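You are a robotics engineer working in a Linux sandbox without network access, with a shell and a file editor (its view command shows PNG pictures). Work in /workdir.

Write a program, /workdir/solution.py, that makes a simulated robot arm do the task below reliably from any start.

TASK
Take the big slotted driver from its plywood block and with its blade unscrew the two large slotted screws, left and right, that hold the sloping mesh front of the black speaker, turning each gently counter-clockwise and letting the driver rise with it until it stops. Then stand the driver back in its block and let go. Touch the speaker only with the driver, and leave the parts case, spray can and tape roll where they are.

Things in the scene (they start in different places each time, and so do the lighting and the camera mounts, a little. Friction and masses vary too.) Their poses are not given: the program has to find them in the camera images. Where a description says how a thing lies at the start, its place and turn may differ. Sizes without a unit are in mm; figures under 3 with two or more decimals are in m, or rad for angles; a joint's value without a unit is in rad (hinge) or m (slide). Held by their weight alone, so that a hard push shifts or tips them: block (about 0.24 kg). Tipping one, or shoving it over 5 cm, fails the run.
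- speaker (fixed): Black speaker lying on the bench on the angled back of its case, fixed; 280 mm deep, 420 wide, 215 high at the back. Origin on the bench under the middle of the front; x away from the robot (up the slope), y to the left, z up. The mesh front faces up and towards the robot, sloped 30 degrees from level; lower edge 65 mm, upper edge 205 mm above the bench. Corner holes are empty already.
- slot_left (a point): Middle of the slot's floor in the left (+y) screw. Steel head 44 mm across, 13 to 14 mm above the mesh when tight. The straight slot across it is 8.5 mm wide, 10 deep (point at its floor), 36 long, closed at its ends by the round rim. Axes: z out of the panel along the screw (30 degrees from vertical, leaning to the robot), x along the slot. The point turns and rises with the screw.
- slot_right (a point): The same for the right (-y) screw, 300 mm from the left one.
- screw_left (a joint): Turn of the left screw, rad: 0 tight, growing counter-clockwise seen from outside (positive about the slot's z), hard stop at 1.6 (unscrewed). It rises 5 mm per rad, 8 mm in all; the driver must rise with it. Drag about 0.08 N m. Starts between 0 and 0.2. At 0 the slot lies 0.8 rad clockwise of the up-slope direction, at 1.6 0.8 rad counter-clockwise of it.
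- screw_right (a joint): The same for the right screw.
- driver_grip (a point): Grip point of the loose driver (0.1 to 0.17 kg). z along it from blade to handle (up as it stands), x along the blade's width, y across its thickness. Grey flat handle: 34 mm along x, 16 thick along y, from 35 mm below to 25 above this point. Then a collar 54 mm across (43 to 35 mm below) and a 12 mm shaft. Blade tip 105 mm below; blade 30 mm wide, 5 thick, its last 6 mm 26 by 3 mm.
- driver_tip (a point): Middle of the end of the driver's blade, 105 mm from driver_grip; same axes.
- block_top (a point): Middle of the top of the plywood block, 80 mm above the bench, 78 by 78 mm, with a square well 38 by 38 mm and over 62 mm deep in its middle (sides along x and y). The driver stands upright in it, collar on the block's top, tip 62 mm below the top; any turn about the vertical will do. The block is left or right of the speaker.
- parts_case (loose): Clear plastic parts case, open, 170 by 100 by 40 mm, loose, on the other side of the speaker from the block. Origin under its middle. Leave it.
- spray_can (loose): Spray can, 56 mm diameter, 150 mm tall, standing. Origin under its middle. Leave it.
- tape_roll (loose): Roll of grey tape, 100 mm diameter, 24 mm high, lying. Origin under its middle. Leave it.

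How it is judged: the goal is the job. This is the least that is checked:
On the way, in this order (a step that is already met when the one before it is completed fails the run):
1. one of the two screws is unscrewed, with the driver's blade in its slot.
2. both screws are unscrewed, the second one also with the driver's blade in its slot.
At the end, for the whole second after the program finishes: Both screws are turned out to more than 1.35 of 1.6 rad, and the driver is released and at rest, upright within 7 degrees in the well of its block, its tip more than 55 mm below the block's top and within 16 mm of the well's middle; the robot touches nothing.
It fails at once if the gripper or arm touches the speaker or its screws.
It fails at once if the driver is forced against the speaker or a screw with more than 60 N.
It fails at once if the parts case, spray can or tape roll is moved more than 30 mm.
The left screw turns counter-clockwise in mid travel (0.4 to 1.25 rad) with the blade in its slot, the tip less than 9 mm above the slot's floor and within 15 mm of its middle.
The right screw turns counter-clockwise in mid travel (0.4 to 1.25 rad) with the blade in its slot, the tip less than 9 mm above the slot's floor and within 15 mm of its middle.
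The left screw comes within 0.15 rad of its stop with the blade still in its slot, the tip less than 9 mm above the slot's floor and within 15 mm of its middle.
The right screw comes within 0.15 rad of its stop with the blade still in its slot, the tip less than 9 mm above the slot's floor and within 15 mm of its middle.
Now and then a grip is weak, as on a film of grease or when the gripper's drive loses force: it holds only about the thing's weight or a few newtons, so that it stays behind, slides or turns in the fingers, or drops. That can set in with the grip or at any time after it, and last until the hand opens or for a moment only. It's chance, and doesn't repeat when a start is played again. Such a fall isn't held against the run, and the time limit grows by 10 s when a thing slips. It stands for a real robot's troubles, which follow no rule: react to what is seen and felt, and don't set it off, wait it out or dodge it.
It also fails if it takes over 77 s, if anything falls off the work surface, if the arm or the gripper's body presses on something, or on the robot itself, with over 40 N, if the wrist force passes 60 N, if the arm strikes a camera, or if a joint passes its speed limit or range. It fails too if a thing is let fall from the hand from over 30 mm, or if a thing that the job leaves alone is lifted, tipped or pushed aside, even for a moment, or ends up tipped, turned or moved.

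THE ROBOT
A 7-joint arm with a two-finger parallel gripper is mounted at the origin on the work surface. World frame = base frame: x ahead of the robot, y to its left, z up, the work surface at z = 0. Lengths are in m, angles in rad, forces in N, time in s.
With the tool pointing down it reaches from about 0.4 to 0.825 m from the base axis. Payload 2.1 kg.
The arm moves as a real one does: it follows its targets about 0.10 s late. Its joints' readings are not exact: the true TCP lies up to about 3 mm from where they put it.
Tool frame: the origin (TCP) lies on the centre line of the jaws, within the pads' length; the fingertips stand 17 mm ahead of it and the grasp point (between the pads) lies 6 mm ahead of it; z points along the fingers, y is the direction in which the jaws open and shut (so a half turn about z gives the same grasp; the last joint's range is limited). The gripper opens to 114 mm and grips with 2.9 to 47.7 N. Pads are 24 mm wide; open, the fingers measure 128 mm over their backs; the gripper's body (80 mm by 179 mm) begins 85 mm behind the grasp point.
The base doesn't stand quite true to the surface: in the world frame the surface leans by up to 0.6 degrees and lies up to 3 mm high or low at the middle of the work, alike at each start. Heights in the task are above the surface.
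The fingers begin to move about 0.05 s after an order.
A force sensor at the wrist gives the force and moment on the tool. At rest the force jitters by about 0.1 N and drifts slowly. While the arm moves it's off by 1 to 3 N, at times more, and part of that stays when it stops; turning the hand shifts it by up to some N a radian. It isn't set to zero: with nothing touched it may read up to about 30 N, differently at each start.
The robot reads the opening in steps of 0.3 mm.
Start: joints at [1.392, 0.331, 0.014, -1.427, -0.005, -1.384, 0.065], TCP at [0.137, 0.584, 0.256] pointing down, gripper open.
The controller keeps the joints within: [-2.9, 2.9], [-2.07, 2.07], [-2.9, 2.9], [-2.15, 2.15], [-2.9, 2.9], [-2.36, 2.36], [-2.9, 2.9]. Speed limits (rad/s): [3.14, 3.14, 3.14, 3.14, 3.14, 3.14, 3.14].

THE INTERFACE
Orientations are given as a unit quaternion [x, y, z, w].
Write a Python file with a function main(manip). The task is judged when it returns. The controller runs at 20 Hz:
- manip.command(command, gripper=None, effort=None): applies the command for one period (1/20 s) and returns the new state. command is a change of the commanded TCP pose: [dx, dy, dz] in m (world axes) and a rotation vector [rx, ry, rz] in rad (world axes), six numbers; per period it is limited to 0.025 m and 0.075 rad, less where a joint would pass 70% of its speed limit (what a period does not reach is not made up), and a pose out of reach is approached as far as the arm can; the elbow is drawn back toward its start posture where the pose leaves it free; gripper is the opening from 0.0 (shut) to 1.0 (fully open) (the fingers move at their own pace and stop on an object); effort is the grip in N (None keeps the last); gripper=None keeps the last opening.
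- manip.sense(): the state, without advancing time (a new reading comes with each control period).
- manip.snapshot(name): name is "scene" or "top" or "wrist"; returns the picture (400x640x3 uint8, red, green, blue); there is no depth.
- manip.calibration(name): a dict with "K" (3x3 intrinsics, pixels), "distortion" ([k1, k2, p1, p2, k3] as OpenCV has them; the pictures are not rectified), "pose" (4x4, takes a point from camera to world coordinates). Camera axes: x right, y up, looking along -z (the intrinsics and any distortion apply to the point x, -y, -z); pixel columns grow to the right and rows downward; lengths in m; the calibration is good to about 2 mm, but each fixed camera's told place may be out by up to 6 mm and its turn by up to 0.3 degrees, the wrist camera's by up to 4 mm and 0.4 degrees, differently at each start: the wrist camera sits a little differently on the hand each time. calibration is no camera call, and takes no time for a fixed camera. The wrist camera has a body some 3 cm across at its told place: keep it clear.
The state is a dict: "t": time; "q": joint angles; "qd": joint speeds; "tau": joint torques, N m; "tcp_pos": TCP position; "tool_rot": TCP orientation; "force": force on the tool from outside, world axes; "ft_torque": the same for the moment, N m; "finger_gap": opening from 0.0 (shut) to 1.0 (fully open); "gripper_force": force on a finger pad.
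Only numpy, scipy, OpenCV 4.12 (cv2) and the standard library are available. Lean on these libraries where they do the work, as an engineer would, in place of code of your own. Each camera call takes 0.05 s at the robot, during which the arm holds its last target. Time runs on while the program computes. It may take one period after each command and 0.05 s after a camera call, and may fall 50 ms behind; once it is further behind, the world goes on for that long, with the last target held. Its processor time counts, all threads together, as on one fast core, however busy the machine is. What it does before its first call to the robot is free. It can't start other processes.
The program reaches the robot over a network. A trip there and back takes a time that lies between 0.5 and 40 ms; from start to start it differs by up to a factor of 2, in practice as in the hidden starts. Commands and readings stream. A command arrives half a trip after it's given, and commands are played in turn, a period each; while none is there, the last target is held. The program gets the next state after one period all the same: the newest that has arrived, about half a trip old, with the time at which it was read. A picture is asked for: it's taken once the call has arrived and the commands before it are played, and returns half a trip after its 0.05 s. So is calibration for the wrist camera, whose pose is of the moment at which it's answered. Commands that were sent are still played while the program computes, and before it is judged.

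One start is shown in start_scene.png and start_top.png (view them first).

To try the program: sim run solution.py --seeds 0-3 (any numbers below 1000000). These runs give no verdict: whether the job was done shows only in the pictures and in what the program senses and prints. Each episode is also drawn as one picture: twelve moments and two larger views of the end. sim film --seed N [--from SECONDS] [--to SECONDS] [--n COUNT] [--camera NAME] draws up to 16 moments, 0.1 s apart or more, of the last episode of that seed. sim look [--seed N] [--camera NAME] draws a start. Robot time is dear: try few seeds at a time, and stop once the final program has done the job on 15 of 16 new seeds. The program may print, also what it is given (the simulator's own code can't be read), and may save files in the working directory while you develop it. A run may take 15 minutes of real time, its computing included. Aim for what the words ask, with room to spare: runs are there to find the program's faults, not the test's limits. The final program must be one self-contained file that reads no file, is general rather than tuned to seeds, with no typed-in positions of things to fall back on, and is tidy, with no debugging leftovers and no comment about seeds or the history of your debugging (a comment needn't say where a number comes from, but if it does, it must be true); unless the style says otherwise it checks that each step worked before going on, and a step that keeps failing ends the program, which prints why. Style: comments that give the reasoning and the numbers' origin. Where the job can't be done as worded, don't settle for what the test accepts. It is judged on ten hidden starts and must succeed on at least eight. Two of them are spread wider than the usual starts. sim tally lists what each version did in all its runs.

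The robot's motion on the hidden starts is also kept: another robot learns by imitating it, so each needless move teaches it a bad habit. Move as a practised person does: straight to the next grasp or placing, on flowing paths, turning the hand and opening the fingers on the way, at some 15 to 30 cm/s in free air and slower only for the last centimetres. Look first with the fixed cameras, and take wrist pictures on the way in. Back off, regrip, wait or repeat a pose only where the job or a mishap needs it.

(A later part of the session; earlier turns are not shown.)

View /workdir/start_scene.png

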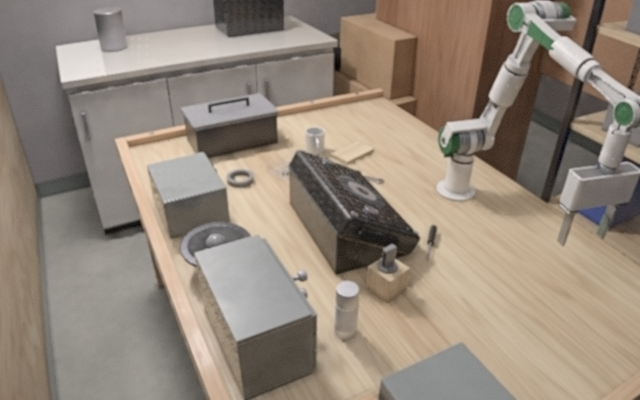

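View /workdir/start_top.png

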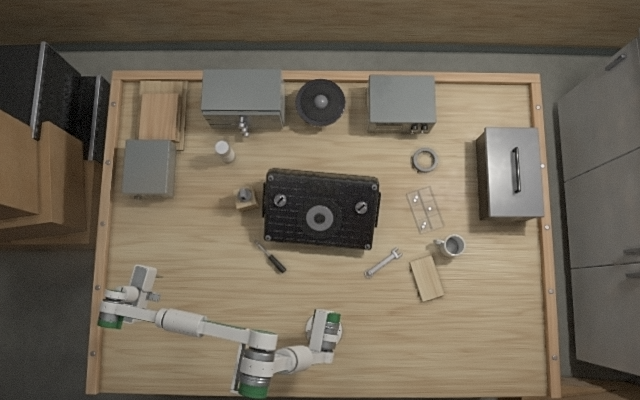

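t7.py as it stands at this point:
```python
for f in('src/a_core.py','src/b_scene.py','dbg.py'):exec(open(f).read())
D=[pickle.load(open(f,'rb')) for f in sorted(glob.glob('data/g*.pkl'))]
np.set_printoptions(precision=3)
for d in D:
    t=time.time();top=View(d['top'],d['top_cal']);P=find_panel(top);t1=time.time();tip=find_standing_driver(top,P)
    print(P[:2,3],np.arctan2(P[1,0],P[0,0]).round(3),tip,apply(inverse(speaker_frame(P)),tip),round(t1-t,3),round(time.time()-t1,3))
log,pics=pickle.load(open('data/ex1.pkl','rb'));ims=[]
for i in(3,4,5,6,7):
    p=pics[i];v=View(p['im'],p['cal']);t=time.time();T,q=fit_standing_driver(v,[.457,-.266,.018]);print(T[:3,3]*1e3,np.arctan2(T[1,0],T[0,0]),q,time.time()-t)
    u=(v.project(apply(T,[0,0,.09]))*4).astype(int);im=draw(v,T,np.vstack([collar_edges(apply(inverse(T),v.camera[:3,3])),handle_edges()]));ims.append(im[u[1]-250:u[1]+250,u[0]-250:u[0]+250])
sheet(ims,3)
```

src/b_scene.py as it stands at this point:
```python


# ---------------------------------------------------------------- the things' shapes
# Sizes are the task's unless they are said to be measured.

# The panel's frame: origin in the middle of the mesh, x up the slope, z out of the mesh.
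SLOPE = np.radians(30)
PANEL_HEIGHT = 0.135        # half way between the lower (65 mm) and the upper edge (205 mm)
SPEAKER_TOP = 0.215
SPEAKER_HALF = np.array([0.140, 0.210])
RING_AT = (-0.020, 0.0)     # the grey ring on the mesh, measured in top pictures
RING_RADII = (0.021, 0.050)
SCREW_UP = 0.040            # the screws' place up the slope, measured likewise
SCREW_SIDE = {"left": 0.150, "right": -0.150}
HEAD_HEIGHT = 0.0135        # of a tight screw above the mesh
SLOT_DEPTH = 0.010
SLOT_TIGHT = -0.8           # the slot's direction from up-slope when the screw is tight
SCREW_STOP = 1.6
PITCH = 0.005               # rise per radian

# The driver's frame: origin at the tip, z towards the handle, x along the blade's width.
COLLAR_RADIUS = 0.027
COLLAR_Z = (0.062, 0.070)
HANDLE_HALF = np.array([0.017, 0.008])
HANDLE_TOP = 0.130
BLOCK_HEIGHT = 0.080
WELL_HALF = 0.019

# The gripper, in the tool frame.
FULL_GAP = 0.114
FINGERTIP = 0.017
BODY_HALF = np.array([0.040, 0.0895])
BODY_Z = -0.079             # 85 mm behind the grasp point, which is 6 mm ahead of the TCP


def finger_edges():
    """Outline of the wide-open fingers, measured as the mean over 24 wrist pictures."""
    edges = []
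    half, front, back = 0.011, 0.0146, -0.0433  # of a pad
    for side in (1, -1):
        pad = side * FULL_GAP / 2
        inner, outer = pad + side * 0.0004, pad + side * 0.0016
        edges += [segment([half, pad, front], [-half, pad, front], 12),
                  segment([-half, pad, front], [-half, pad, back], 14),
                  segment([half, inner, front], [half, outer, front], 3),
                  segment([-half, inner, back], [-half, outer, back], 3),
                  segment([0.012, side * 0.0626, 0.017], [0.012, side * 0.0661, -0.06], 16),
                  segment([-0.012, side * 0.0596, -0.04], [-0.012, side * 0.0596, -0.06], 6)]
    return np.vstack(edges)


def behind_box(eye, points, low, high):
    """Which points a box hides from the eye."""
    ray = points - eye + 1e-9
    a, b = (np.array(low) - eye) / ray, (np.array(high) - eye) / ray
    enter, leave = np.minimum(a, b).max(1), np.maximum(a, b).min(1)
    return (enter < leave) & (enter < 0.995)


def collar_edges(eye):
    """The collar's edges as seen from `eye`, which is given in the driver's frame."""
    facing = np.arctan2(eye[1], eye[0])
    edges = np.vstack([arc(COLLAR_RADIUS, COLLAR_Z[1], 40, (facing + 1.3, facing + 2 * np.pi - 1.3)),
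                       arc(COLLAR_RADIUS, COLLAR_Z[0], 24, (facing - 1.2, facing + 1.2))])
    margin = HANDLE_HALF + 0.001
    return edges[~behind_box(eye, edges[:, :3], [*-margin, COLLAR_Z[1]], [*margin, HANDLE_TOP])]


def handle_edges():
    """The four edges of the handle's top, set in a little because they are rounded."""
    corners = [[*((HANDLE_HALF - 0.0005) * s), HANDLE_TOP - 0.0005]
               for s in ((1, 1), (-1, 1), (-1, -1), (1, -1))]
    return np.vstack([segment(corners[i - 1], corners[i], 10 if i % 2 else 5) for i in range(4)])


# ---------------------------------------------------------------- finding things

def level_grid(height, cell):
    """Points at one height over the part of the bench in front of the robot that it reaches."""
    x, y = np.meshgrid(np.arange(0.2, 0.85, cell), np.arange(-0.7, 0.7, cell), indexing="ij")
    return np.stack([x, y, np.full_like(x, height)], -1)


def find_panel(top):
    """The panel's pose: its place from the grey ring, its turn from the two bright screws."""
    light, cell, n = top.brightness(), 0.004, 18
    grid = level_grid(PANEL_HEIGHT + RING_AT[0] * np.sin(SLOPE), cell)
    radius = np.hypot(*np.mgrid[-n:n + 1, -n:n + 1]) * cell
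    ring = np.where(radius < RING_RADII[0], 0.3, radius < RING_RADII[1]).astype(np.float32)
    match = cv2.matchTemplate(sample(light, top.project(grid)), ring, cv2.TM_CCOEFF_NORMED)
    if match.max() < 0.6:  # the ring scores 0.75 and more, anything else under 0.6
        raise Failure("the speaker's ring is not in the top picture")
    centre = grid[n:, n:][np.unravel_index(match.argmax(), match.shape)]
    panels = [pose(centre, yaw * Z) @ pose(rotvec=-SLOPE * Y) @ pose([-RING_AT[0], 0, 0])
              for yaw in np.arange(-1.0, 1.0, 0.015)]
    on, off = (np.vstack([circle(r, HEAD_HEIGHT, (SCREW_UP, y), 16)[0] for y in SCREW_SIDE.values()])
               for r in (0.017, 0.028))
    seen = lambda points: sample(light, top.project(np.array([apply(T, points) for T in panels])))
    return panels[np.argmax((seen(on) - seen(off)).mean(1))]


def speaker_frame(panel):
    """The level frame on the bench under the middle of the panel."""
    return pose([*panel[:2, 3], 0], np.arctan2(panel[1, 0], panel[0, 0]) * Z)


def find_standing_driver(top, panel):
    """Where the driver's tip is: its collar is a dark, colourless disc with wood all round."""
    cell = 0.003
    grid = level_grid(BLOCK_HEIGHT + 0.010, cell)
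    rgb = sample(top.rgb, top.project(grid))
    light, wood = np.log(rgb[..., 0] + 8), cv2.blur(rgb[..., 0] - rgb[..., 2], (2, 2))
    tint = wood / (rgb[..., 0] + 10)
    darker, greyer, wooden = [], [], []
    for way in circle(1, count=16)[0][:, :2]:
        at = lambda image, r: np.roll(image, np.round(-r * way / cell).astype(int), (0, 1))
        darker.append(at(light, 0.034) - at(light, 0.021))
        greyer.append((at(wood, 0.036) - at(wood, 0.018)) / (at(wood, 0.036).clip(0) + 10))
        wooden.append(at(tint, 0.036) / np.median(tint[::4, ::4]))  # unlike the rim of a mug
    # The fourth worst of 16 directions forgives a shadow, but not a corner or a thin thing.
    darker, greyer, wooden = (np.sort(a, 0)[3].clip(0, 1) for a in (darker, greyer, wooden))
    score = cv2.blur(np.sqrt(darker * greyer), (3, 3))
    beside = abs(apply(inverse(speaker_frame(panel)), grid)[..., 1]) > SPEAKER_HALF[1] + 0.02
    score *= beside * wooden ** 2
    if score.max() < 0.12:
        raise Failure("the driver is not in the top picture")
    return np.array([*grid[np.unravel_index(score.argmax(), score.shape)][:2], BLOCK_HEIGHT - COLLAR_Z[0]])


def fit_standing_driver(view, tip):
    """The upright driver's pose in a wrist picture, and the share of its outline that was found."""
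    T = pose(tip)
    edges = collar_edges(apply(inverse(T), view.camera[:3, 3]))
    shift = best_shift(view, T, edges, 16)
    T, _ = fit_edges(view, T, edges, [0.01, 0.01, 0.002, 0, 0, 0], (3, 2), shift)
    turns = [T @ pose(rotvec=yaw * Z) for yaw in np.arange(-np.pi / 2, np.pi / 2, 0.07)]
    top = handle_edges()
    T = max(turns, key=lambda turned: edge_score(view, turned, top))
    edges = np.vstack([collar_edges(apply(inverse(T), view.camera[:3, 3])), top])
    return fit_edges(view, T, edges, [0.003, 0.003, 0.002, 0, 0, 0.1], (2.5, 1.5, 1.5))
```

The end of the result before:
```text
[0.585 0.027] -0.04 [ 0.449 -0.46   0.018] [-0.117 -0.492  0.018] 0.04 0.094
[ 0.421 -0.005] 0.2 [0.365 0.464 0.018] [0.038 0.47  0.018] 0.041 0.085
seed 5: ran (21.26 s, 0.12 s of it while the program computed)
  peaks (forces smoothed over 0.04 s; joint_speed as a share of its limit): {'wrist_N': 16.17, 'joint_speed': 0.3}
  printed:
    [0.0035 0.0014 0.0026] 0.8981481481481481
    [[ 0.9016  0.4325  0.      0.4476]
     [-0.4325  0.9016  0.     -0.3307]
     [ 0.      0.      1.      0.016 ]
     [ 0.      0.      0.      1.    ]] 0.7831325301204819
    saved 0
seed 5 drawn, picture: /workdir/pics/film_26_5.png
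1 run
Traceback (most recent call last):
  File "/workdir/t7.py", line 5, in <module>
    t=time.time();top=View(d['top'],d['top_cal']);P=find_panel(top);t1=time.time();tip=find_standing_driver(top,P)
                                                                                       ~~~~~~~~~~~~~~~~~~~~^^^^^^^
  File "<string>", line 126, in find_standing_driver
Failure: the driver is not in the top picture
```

```bash
cd /workdir; cat > t8.py <<'E'
for f in('src/a_core.py','src/b_scene.py','dbg.py'):exec(open(f).read())
r=pickle.load(open('data/r000.pkl','rb'))
sheet([cv2.resize(p['im'][70:330,190:420,::-1],None,fx=2.2,fy=2.2,interpolation=cv2.INTER_CUBIC) for p in r['pics'][2:]],4)
np.set_printoptions(precision=3)
for c,g,s in r['log'][-32:]+r['log'][85:125:2]:print('%.2f'%s['t'],c[:3]*1e3,s['tcp_pos']*1e3,s['force'],s['ft_torque'],round(s['finger_gap']*114,1),round(s['gripper_force'],1))
E
python3 t8.py
```

View /workdir/m.png

```text
18.37 [ 0.    0.   -0.25] [ 447.192 -330.493  122.97 ] [  5.877 -12.095  -2.835] [-0.832 -0.398 -0.168] 15.8 44.9
18.42 [ 0.    0.   -0.25] [ 447.184 -330.492  122.705] [  6.3   -12.169  -2.865] [-0.839 -0.403 -0.161] 15.8 44.9
18.47 [ 0.    0.   -0.25] [ 447.181 -330.489  122.446] [  6.595 -12.058  -3.229] [-0.835 -0.402 -0.176] 15.8 44.9
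18.52 [ 0.    0.   -0.25] [ 447.176 -330.486  122.188] [  6.411 -12.513  -3.265] [-0.839 -0.401 -0.175] 15.8 44.9
18.57 [ 0.    0.   -0.25] [ 447.176 -330.486  121.935] [  6.582 -12.045  -3.158] [-0.824 -0.399 -0.176] 15.8 44.9
18.62 [ 0.    0.   -0.25] [ 447.173 -330.486  121.682] [  6.145 -12.025  -2.774] [-0.832 -0.399 -0.176] 15.8 44.9
18.67 [ 0.    0.   -0.25] [ 447.173 -330.484  121.43 ] [  6.082 -12.297  -3.353] [-0.829 -0.392 -0.163] 15.8 44.9
18.72 [ 0.    0.   -0.25] [ 447.173 -330.484  121.179] [  6.065 -12.115  -2.99 ] [-0.833 -0.404 -0.169] 15.8 44.9
18.77 [ 0.    0.   -0.25] [ 447.173 -330.483  120.929] [  6.263 -12.254  -2.857] [-0.845 -0.403 -0.177] 15.8 44.9
18.82 [ 0.    0.   -0.25] [ 447.171 -330.483  120.677] [  6.276 -12.097  -3.241] [-0.852 -0.399 -0.166] 15.8 44.9
18.87 [ 0.    0.   -0.25] [ 447.171 -330.483  120.428] [  6.196 -12.158  -3.093] [-0.841 -0.404 -0.177] 15.8 44.9
18.92 [ 0.    0.   -0.25] [ 447.222 -330.524  120.389] [  6.085 -11.97   -1.677] [-0.826 -0.377 -0.171] 15.8 44.9
18.97 [ 0.    0.   -0.25] [ 447.277 -330.572  120.375] [  6.161 -11.756  -0.949] [-0.821 -0.372 -0.168] 15.8 44.9
19.02 [ 0.    0.   -0.25] [ 447.292 -330.579  120.359] [  6.259 -11.773  -0.165] [-0.825 -0.366 -0.169] 15.8 44.9
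19.07 [ 0.    0.   -0.25] [ 447.293 -330.574  120.342] [  6.096 -11.847   0.838] [-0.827 -0.37  -0.177] 15.8 44.9
19.12 [ 0.    0.   -0.25] [ 447.298 -330.56   120.322] [  6.155 -12.045   1.609] [-0.842 -0.361 -0.176] 15.8 44.9
19.17 [ 0.    0.   -0.25] [ 447.309 -330.543  120.303] [  5.925 -12.063   2.799] [-0.868 -0.335 -0.168] 15.8 44.9
19.22 [ 0.    0.   -0.25] [ 447.306 -330.533  120.284] [  6.297 -11.846   4.187] [-0.864 -0.33  -0.19 ] 15.8 44.9
19.27 [ 0.    0.   -0.25] [ 447.302 -330.533  120.273] [  6.196 -11.813   5.014] [-0.848 -0.343 -0.19 ] 15.8 44.9
19.32 [ 0.    0.   -0.25] [ 447.306 -330.529  120.265] [  5.99  -11.779   5.784] [-0.841 -0.316 -0.209] 15.8 44.9
19.37 [ 0.    0.   -0.25] [ 447.309 -330.528  120.255] [  5.921 -11.536   6.799] [-0.793 -0.269 -0.219] 15.8 44.9
19.42 [ 0.    0.   -0.25] [ 447.31  -330.526  120.244] [  5.602 -11.334   7.778] [-0.751 -0.223 -0.23 ] 15.8 44.9
19.47 [ 0.    0.   -0.25] [ 447.313 -330.525  120.237] [  5.338 -10.878   8.446] [-0.716 -0.176 -0.227] 15.8 44.9
19.52 [ 0.    0.   -0.25] [ 447.316 -330.527  120.228] [  5.271 -10.831   9.225] [-0.671 -0.128 -0.23 ] 15.8 44.9
19.57 [ 0.    0.   -0.25] [ 447.32  -330.526  120.22 ] [  4.964 -10.697  10.295] [-0.625 -0.084 -0.237] 15.8 44.9
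19.62 [ 0.    0.   -0.25] [ 447.322 -330.527  120.211] [  4.61  -10.308  11.154] [-0.581 -0.039 -0.24 ] 15.8 44.9
19.67 [0. 0. 0.] [ 447.323 -330.525  120.203] [  4.676 -10.312  11.904] [-0.543  0.009 -0.236] 15.8 44.9
19.72 [0. 0. 0.] [ 447.325 -330.523  120.195] [  4.412 -10.321  12.748] [-0.503  0.057 -0.241] 15.8 44.9
19.77 [0. 0. 0.] [ 447.327 -330.526  120.193] [  4.187 -10.119  12.973] [-0.485  0.074 -0.251] 15.8 44.9
19.82 [0. 0. 0.] [ 447.327 -330.525  120.19 ] [  4.299 -10.199  13.493] [-0.462  0.091 -0.252] 15.8 44.9
19.87 [0. 0. 0.] [ 447.33  -330.525  120.188] [  4.068 -10.181  13.795] [-0.46   0.1   -0.247] 15.8 44.9
19.92 [0. 0. 0.] [ 447.331 -330.525  120.184] [  4.04  -10.059  13.795] [-0.449  0.112 -0.247] 15.8 44.9
4.62 [-0.032  0.039 -3.943] [ 447.681 -329.573  267.38 ] [ 7.244 -9.996 -1.926] [-0.726 -0.423  0.048] 41.9 0.0
4.82 [ 0.008 -0.014 -4.022] [ 447.237 -329.268  256.541] [  5.568 -10.481  -2.271] [-0.729 -0.411  0.055] 41.9 0.0
4.92 [ 0.039 -0.067 -4.391] [ 447.212 -329.57   251.471] [  5.381 -10.13   -2.661] [-0.732 -0.396  0.062] 41.9 0.0
5.02 [ 0.093 -0.156 -4.961] [ 446.933 -329.639  243.337] [ 5.71  -9.717 -2.59 ] [-0.719 -0.415  0.044] 41.9 0.0
5.12 [ 0.138 -0.231 -5.457] [ 446.985 -329.714  234.923] [ 6.618 -9.865 -1.395] [-0.739 -0.398  0.034] 41.9 0.0
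5.22 [ 0.158 -0.265 -5.679] [ 446.913 -330.559  225.909] [  6.471 -11.895  -0.829] [-0.762 -0.387  0.004] 41.9 0.0
5.32 [ 0.142 -0.214 -5.663] [ 447.222 -331.011  215.042] [  6.513 -10.925  -1.568] [-0.785 -0.407 -0.037] 41.9 0.0
5.42 [ 0.112 -0.177 -5.287] [ 447.569 -331.421  203.705] [  7.133 -11.537  -2.125] [-0.807 -0.422 -0.093] 41.9 0.0
5.52 [ 0.059 -0.089 -4.745] [ 447.868 -331.766  192.689] [  5.489 -11.565  -1.699] [-0.807 -0.402 -0.152] 41.9 0.0
5.62 [ 0.009 -0.003 -4.286] [ 448.07  -332.02   182.573] [  6.87  -12.197  -2.59 ] [-0.839 -0.392 -0.157] 41.9 0.0
5.72 [-0.016  0.033 -4.079] [ 448.415 -331.886  173.362] [  6.471 -11.122  -1.043] [-0.833 -0.405 -0.177] 41.9 0.0
5.82 [ 0.  0. -4.] [ 448.388 -331.88   164.363] [  6.086 -12.743   0.306] [-0.829 -0.397 -0.172] 41.9 0.0
5.92 [ 0.  0. -4.] [ 448.306 -331.886  155.659] [  5.474 -12.287  -0.791] [-0.843 -0.396 -0.173] 41.9 0.0
6.02 [ 0.     0.    -3.955] [ 448.261 -331.904  147.19 ] [  6.185 -12.22   -2.246] [-0.823 -0.392 -0.171] 41.9 0.0
6.12 [ 0.     0.    -3.455] [ 448.199 -331.915  138.937] [  6.346 -11.494  -2.867] [-0.847 -0.408 -0.179] 41.9 0.0
6.22 [ 0.     0.    -2.333] [ 448.119 -331.879  131.287] [  5.517 -12.176  -1.742] [-0.844 -0.412 -0.167] 41.9 0.0
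6.32 [ 0.     0.    -1.045] [ 448.053 -331.83   125.299] [  5.347 -11.729  -2.427] [-0.828 -0.396 -0.169] 41.9 0.0
6.42 [-0.031  0.081 -0.178] [ 448.028 -331.901  121.609] [  6.467 -11.918  -2.022] [-0.813 -0.401 -0.164] 41.9 0.0
6.52 [-0.047  0.183  0.228] [ 447.824 -331.819  119.032] [  6.857 -12.317  -2.252] [-0.827 -0.426 -0.184] 41.9 0.0
6.71 [0. 0. 0.] [ 447.805 -331.513  119.336] [  6.466 -12.459  -1.527] [-0.857 -0.416 -0.184] 41.9 0.0
```

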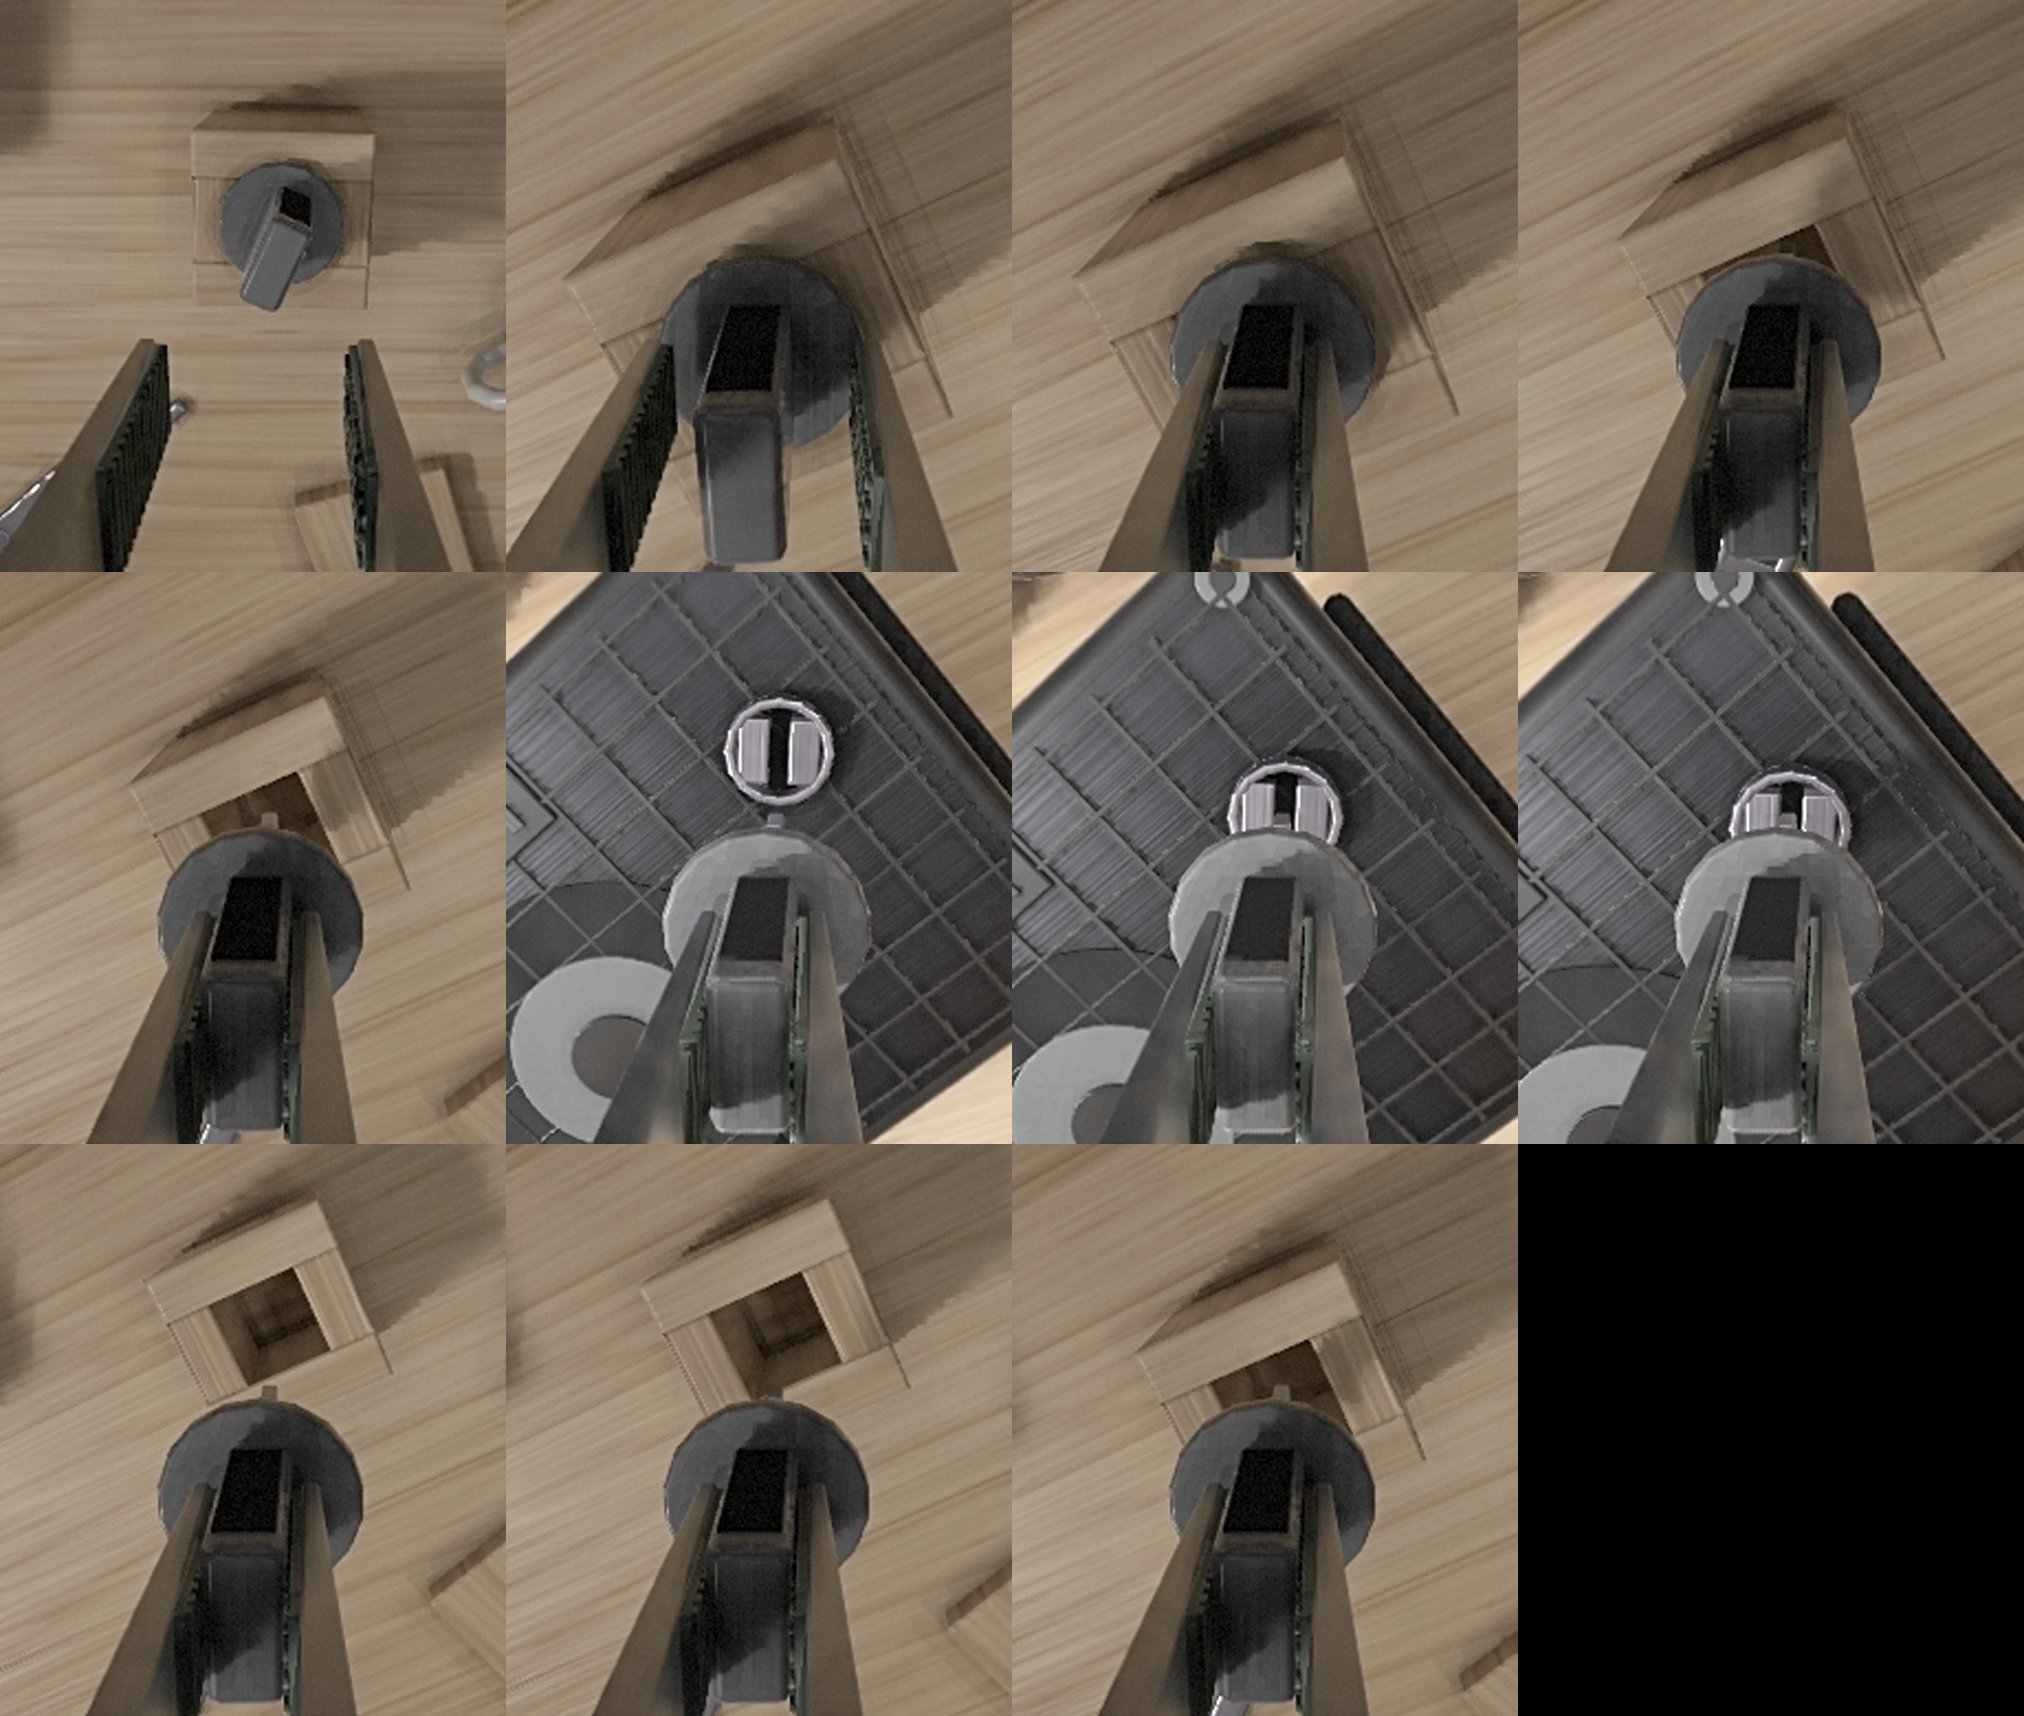

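```bash
cd /workdir; cat > t9.py <<'E'
for f in('src/a_core.py','src/b_scene.py','dbg.py'):exec(open(f).read())
D=[pickle.load(open(f,'rb')) for f in sorted(glob.glob('data/g*.pkl'))]
for i,d in enumerate(D):
    top=View(d['top'],d['top_cal']);cell=.003
    grid = level_grid(BLOCK_HEIGHT + 0.010, cell)
    rgb = sample(top.rgb, top.project(grid))
    light, wood = np.log(rgb[..., 0] + 8), cv2.blur(rgb[..., 0] - rgb[..., 2], (2, 2))
    tint = wood / (rgb[..., 0] + 10)
    darker, greyer, wooden = [], [], []
    for way in circle(1, count=16)[0][:, :2]:
        at = lambda image, r: np.roll(image, np.round(-r * way / cell).astype(int), (0, 1))
        darker.append(at(light, 0.034) - at(light, 0.021))
        greyer.append((at(wood, 0.036) - at(wood, 0.018)) / (np.median(wood[::4,::4])))
        wooden.append(at(tint, 0.036) / np.median(tint[::4, ::4]))
    darker, greyer, wooden = (np.sort(a, 0)[3].clip(0, 1) for a in (darker, greyer, wooden))
    s=cv2.blur(np.sqrt(darker*greyer)*wooden,(3,3));o=[]
    for k in range(2):
        j=np.unravel_index(s.argmax(),s.shape);o+=[*grid[j][:2],s[j],darker[j],greyer[j],wooden[j]];s[np.linalg.norm(grid-grid[j],axis=-1)<.05]=0
    print(i,np.array(o[:6]),np.array(o[6:]))
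r=pickle.load(open('data/r000.pkl','rb'));cal=r['cal']['wrist'];ims=[]
for k in(4,6,7):
    p=r['pics'][k];cam=r['notes'][k-2];mount=inverse(tcp(p['s1']))@cam
    if k==4:M=mount
    v=View(p['im'],cal,M);T=pose([0,0,.105],np.pi*X);eye=apply(inverse(T),M[:3,3])
    E=np.vstack([arc(.0267,.07,40,(-1.9,1.9)),handle_edges()[5:15]])
    E=np.vstack([arc(.0267,.07,40,(-1.9,1.9)),segment([-.0165,-.006,.1295],[-.0165,.006,.1295],6)])
    T,q=fit_edges(v,T,E,[.003,.001,.003,0,0,0],(4,2.5,1.5,1.5));print(T[:3,3]*1e3,q)
    im=draw(v,T,E,k=6);im=draw(v,T,np.vstack([handle_edges(),arc(.0267,.062,20,(-1.2,1.2)),segment([.013,-.0015,0],[.013,.0015,0],3),segment([.015,-.0025,.006],[.015,.0025,.006],3)]+[segment([.0175,-.006,z],[.0175,.006,z],5) for z in(.08,.09,.1,.11,.12)]),im,k=6,col=(0,255,0))
    ims.append(im[170*6:335*6,255*6:365*6])
sheet(ims,3)
v=View(r['pics'][7]['im'],cal,r['notes'][5]);panel=find_panel(View(r['pics'][0]['im'],r['cal']['top']));S=panel@pose([.04,-.15,.0135],-.7*Z)
g=np.mgrid[.035:-.035:701j,.035:-.035:701j];im=sample(v.rgb,v.project(apply(S,np.stack([g[0],g[1],0*g[0]],-1))))
cv2.imwrite('m2.png',im[...,::-1].astype('u1'))
E
python3 t9.py
```

View /workdir/m.png

View /workdir/m2.png

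```text
0 [ 0.46 -0.26  0.39  0.36  0.72  0.9 ] [ 0.32 -0.3   0.12  0.08  0.27  1.  ]
1 [ 0.44 -0.48  0.32  0.27  0.65  0.88] [0.24 0.23 0.15 0.07 0.37 0.91]
2 [ 0.47 -0.28  0.38  0.39  0.61  0.82] [0.25 0.17 0.16 0.11 0.35 1.  ]
3 [ 0.53 -0.34  0.33  0.25  0.69  0.89] [ 0.35 -0.28  0.09  0.03  0.35  1.  ]
4 [ 0.52 -0.38  0.42  0.34  0.77  0.98] [ 0.3  -0.28  0.09  0.02  0.35  0.9 ]
5 [ 0.45 -0.33  0.43  0.38  0.66  0.95] [ 0.31 -0.23  0.11  0.05  0.32  1.  ]
6 [0.58 0.33 0.22 0.21 0.54 0.77] [0.25 0.17 0.14 0.08 0.27 1.  ]
7 [ 0.4  -0.43  0.46  0.42  0.73  0.92] [0.25 0.14 0.15 0.14 0.3  0.92]
8 [0.47 0.41 0.27 0.17 0.67 0.89] [0.24 0.2  0.09 0.06 0.23 0.94]
9 [0.41 0.35 0.39 0.32 0.68 0.92] [0.71 0.4  0.13 0.09 0.37 0.84]
10 [ 0.36 -0.41  0.33  0.3   0.57  0.88] [ 0.32 -0.27  0.13  0.11  0.29  1.  ]
11 [0.51 0.49 0.35 0.32 0.6  0.92] [0.29 0.19 0.12 0.08 0.31 0.93]
12 [ 0.55 -0.45  0.38  0.33  0.74  0.85] [0.29 0.19 0.16 0.14 0.28 0.93]
13 [ 0.45 -0.46  0.3   0.25  0.55  0.88] [ 0.38 -0.21  0.12  0.09  0.29  1.  ]
14 [0.37 0.46 0.36 0.28 0.69 0.93] [0.24 0.21 0.12 0.09 0.23 0.96]
15 [0.39 0.24 0.3  0.25 0.56 0.92] [0.24 0.19 0.14 0.08 0.29 0.97]
16 [ 0.51 -0.27  0.36  0.28  0.69  0.92] [ 0.33 -0.47  0.13  0.15  0.2   0.94]
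17 [0.38 0.4  0.31 0.27 0.56 0.88] [0.26 0.15 0.15 0.11 0.28 1.  ]
18 [0.41 0.43 0.4  0.36 0.76 0.93] [ 0.29 -0.26  0.14  0.05  0.34  0.99]
19 [0.43 0.46 0.39 0.32 0.55 1.  ] [0.26 0.18 0.12 0.07 0.29 0.95]
20 [0.51 0.25 0.42 0.45 0.7  0.84] [ 0.36 -0.3   0.1   0.07  0.27  0.94]
21 [0.55 0.46 0.33 0.3  0.54 0.88] [ 0.3  -0.27  0.13  0.08  0.28  1.  ]
22 [0.43 0.28 0.47 0.41 0.79 0.88] [0.23 0.2  0.15 0.16 0.32 0.99]
23 [ 0.47 -0.32  0.39  0.35  0.75  0.82] [ 0.33 -0.24  0.11  0.04  0.31  0.99]
[  0.12  -0.05 104.94] 0.717391304347826
[  0.17  -0.03 104.83] 0.7608695652173914
[  0.41   0.1  104.33] 0.6956521739130435
```

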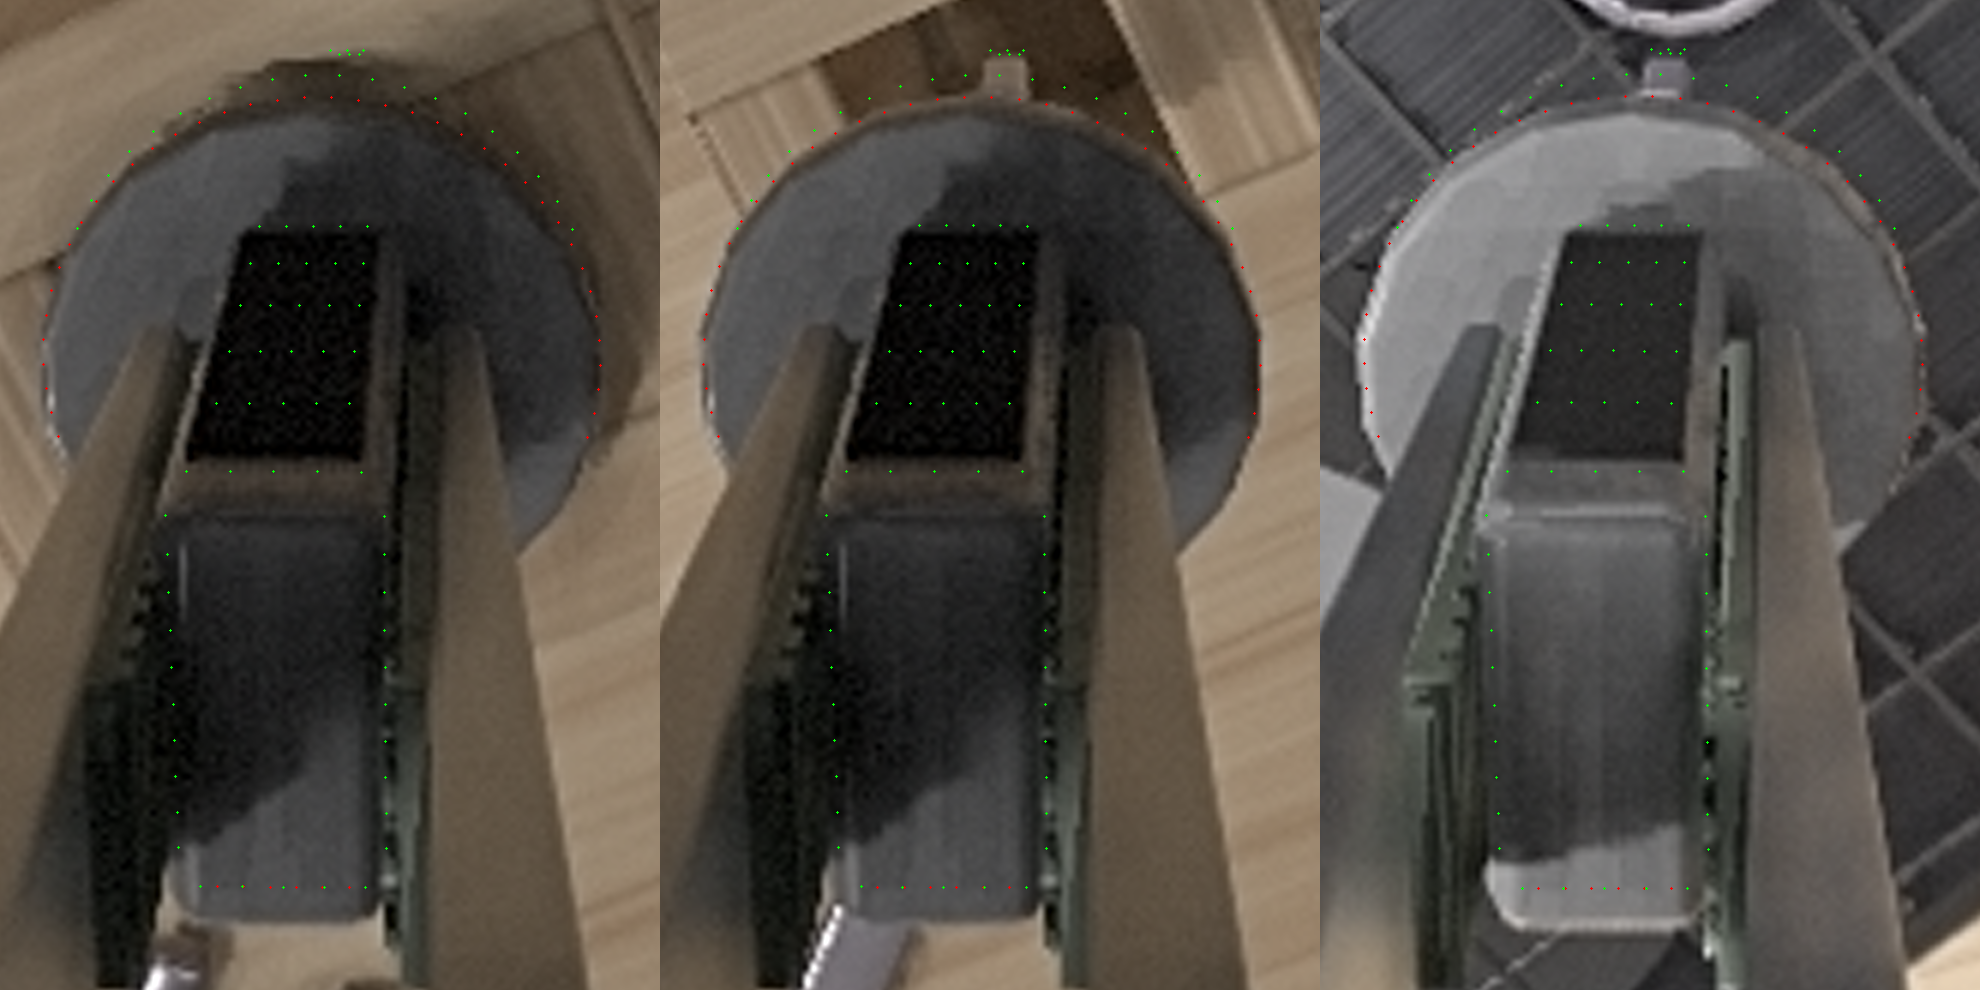

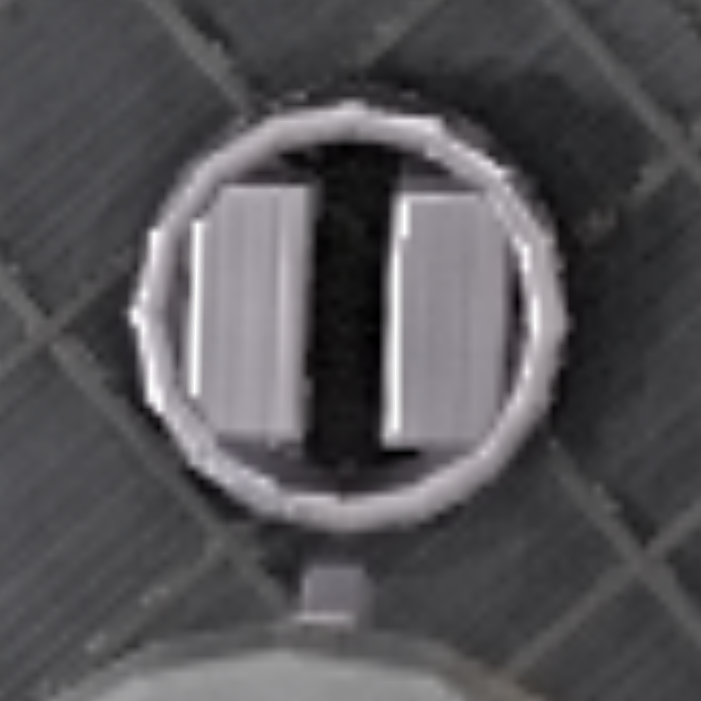

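```bash
cd /workdir; python3 - <<'E'
s=open('src/b_scene.py').read()
a=s.index("    tint = wood");b=s.index("    return np.array([*grid[np.unravel")
s=s[:a]+'''    tint = wood / (rgb[..., 0] + 10)
    wood, tint = wood / np.median(wood[::4, ::4]), tint / np.median(tint[::4, ::4])  # bench = 1
    darker, greyer, wooden = [], [], []
    for way in circle(1, count=16)[0][:, :2]:
        at = lambda image, r: np.roll(image, np.round(-r * way / cell).astype(int), (0, 1))
        darker.append(at(light, 0.034) - at(light, 0.021))
        greyer.append(at(wood, 0.036) - at(wood, 0.018))
        wooden.append(at(tint, 0.036))  # which the rim round a mug's dark inside is not
    # The fourth worst of 16 directions forgives a shadow, but not a corner or a thin thing.
    darker, greyer, wooden = (np.sort(a, 0)[3].clip(0, 1) for a in (darker, greyer, wooden))
    score = cv2.blur(np.sqrt(darker * greyer) * wooden, (3, 3))
    score *= abs(apply(inverse(speaker_frame(panel)), grid)[..., 1]) > SPEAKER_HALF[1] + 0.02
    score *= np.linalg.norm(grid[..., :2], axis=-1) > 0.35  # the hand cannot work nearer the base
    if score.max() < 0.1:  # the collar scores 0.2 and more
        raise Failure("the driver is not in the top picture")
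'''+s[b:]
open('src/b_scene.py','w').write(s)
E
cat > t10.py <<'E'
for f in('src/a_core.py','src/b_scene.py','dbg.py'):exec(open(f).read())
r=pickle.load(open('data/r000.pkl','rb'));cal=r['cal']['wrist'];ims=[]
M=inverse(tcp(r['pics'][4]['s1']))@r['notes'][2]
from scipy.optimize import brentq
for k in(6,7,10):
    p=r['pics'][k];v=View(p['im'],cal,M);T=pose([-.0013,0,.104],np.pi*X)
    E=np.vstack([arc(.0267,.07,40,(-1.9,1.9)),arc(.0267,.062,12,(-.7,.7)),segment([-.0165,-.006,.1295],[-.0165,.006,.1295],6),segment([.013,-.0015,0],[.013,.0015,0],3)])
    T,q=fit_edges(v,T,E,[.003,.001,.003,0,0,0],(3,2.5,1.5,1.5));print(T[:3,3]*1e3,q)
    px,ac=edge_pixels(v,T,E);o=np.arange(-1.5,1.51,.1);print(o[edge_strength(v,px,ac,o).argmax(1)])
    f=lambda z,row,y=0:v.project(apply(T,[.0175,y,z]))[1]-row
    print([brentq(f,.05,.14,args=(row,)) for row in(170+231/6-.5,170+460/6-.5)],[v.project(apply(T,[.0175,y,.1]))[0] for y in(-.006,.006)],(np.array([1543,1694])-1320)/6+254.5)
    ims.append(draw(v,T,E,k=6)[170*6:335*6,255*6:365*6])
sheet(ims,3)
E
python3 t10.py
```

View /workdir/m.png

```text
[ -1.08  -0.03 102.44] 0.7377049180327869
[ 0.9  0.4  0.1  0.2  0.3 -0.4 -0.3 -0.2 -0.3 -1.5 -1.3 -1.5 -0.5 -1.2 -0.9 -1.  -1.5 -1.5 -0.9  0.7 -0.3  0.7  0.7 -0.1 -1.5 -1.5 -1.5 -1.5 -1.4 -1.2 -1.5 -0.7 -0.2
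 -0.3 -0.5  0.1  0.1 -0.2  1.4  0.7  1.5  0.1  0.2  0.1  0.3  0.4  0.  -0.1  1.5 -0.6  0.6  0.1  0.1  0.1  0.3  0.1 -0.5  0.1 -1.5 -1.5 -1.5]
[0.07532471010707346, 0.12463720161893717] [np.float64(316.7760021521525), np.float64(291.7475263073975)] [291.67 316.83]
[ -0.74  -0.13 101.  ] 0.7213114754098361
[ 0.3  0.  -1.1 -0.8 -0.9 -1.4 -1.3 -1.2 -1.5 -1.5  1.5  0.2 -0.7  1.2  1.2  0.5 -0.3  0.   0.1 -0.4 -0.5 -0.2 -0.3 -0.6 -0.3  0.   0.2 -1.5 -1.5 -1.3 -1.3 -0.4  0.1
  0.  -0.4  0.1  0.8  0.6  0.7  1.3 -0.2  0.4  0.1 -0.1  0.2  0.4  0.   0.4  0.   0.   0.1 -0.2  0.   0.1  0.1  0.1  0.1 -0.2 -1.5 -1.5 -1.5]
[0.07487726030308538, 0.12393487190535285] [np.float64(316.4654320950717), np.float64(291.2289710843125)] [291.67 316.83]
[ -1.24  -0.13 102.54] 0.7049180327868853
[ 0.6  0.2 -0.2  0.3  0.1 -0.5 -0.5 -0.7 -1.1 -1.5 -1.5 -1.5 -0.8 -1.1 -1.5 -1.5 -1.5 -0.3 -0.4  1.  -0.1  0.5  0.  -0.3 -0.3 -1.5 -1.5 -1.5 -1.5 -1.3 -1.5 -0.7 -0.1
  0.1 -0.3  0.3  0.3 -0.1  1.5  0.9 -0.2  0.3 -0.1  0.1  0.3  0.2 -0.1  0.4 -0.1 -0.2  0.  -0.3 -0.2 -0.1 -0.1  0.1  0.3  0.3 -1.5 -1.5 -1.5]
[0.07495279281362378, 0.12438666742019822] [np.float64(316.56131480059946), np.float64(291.5527867095719)] [291.67 316.83]
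```

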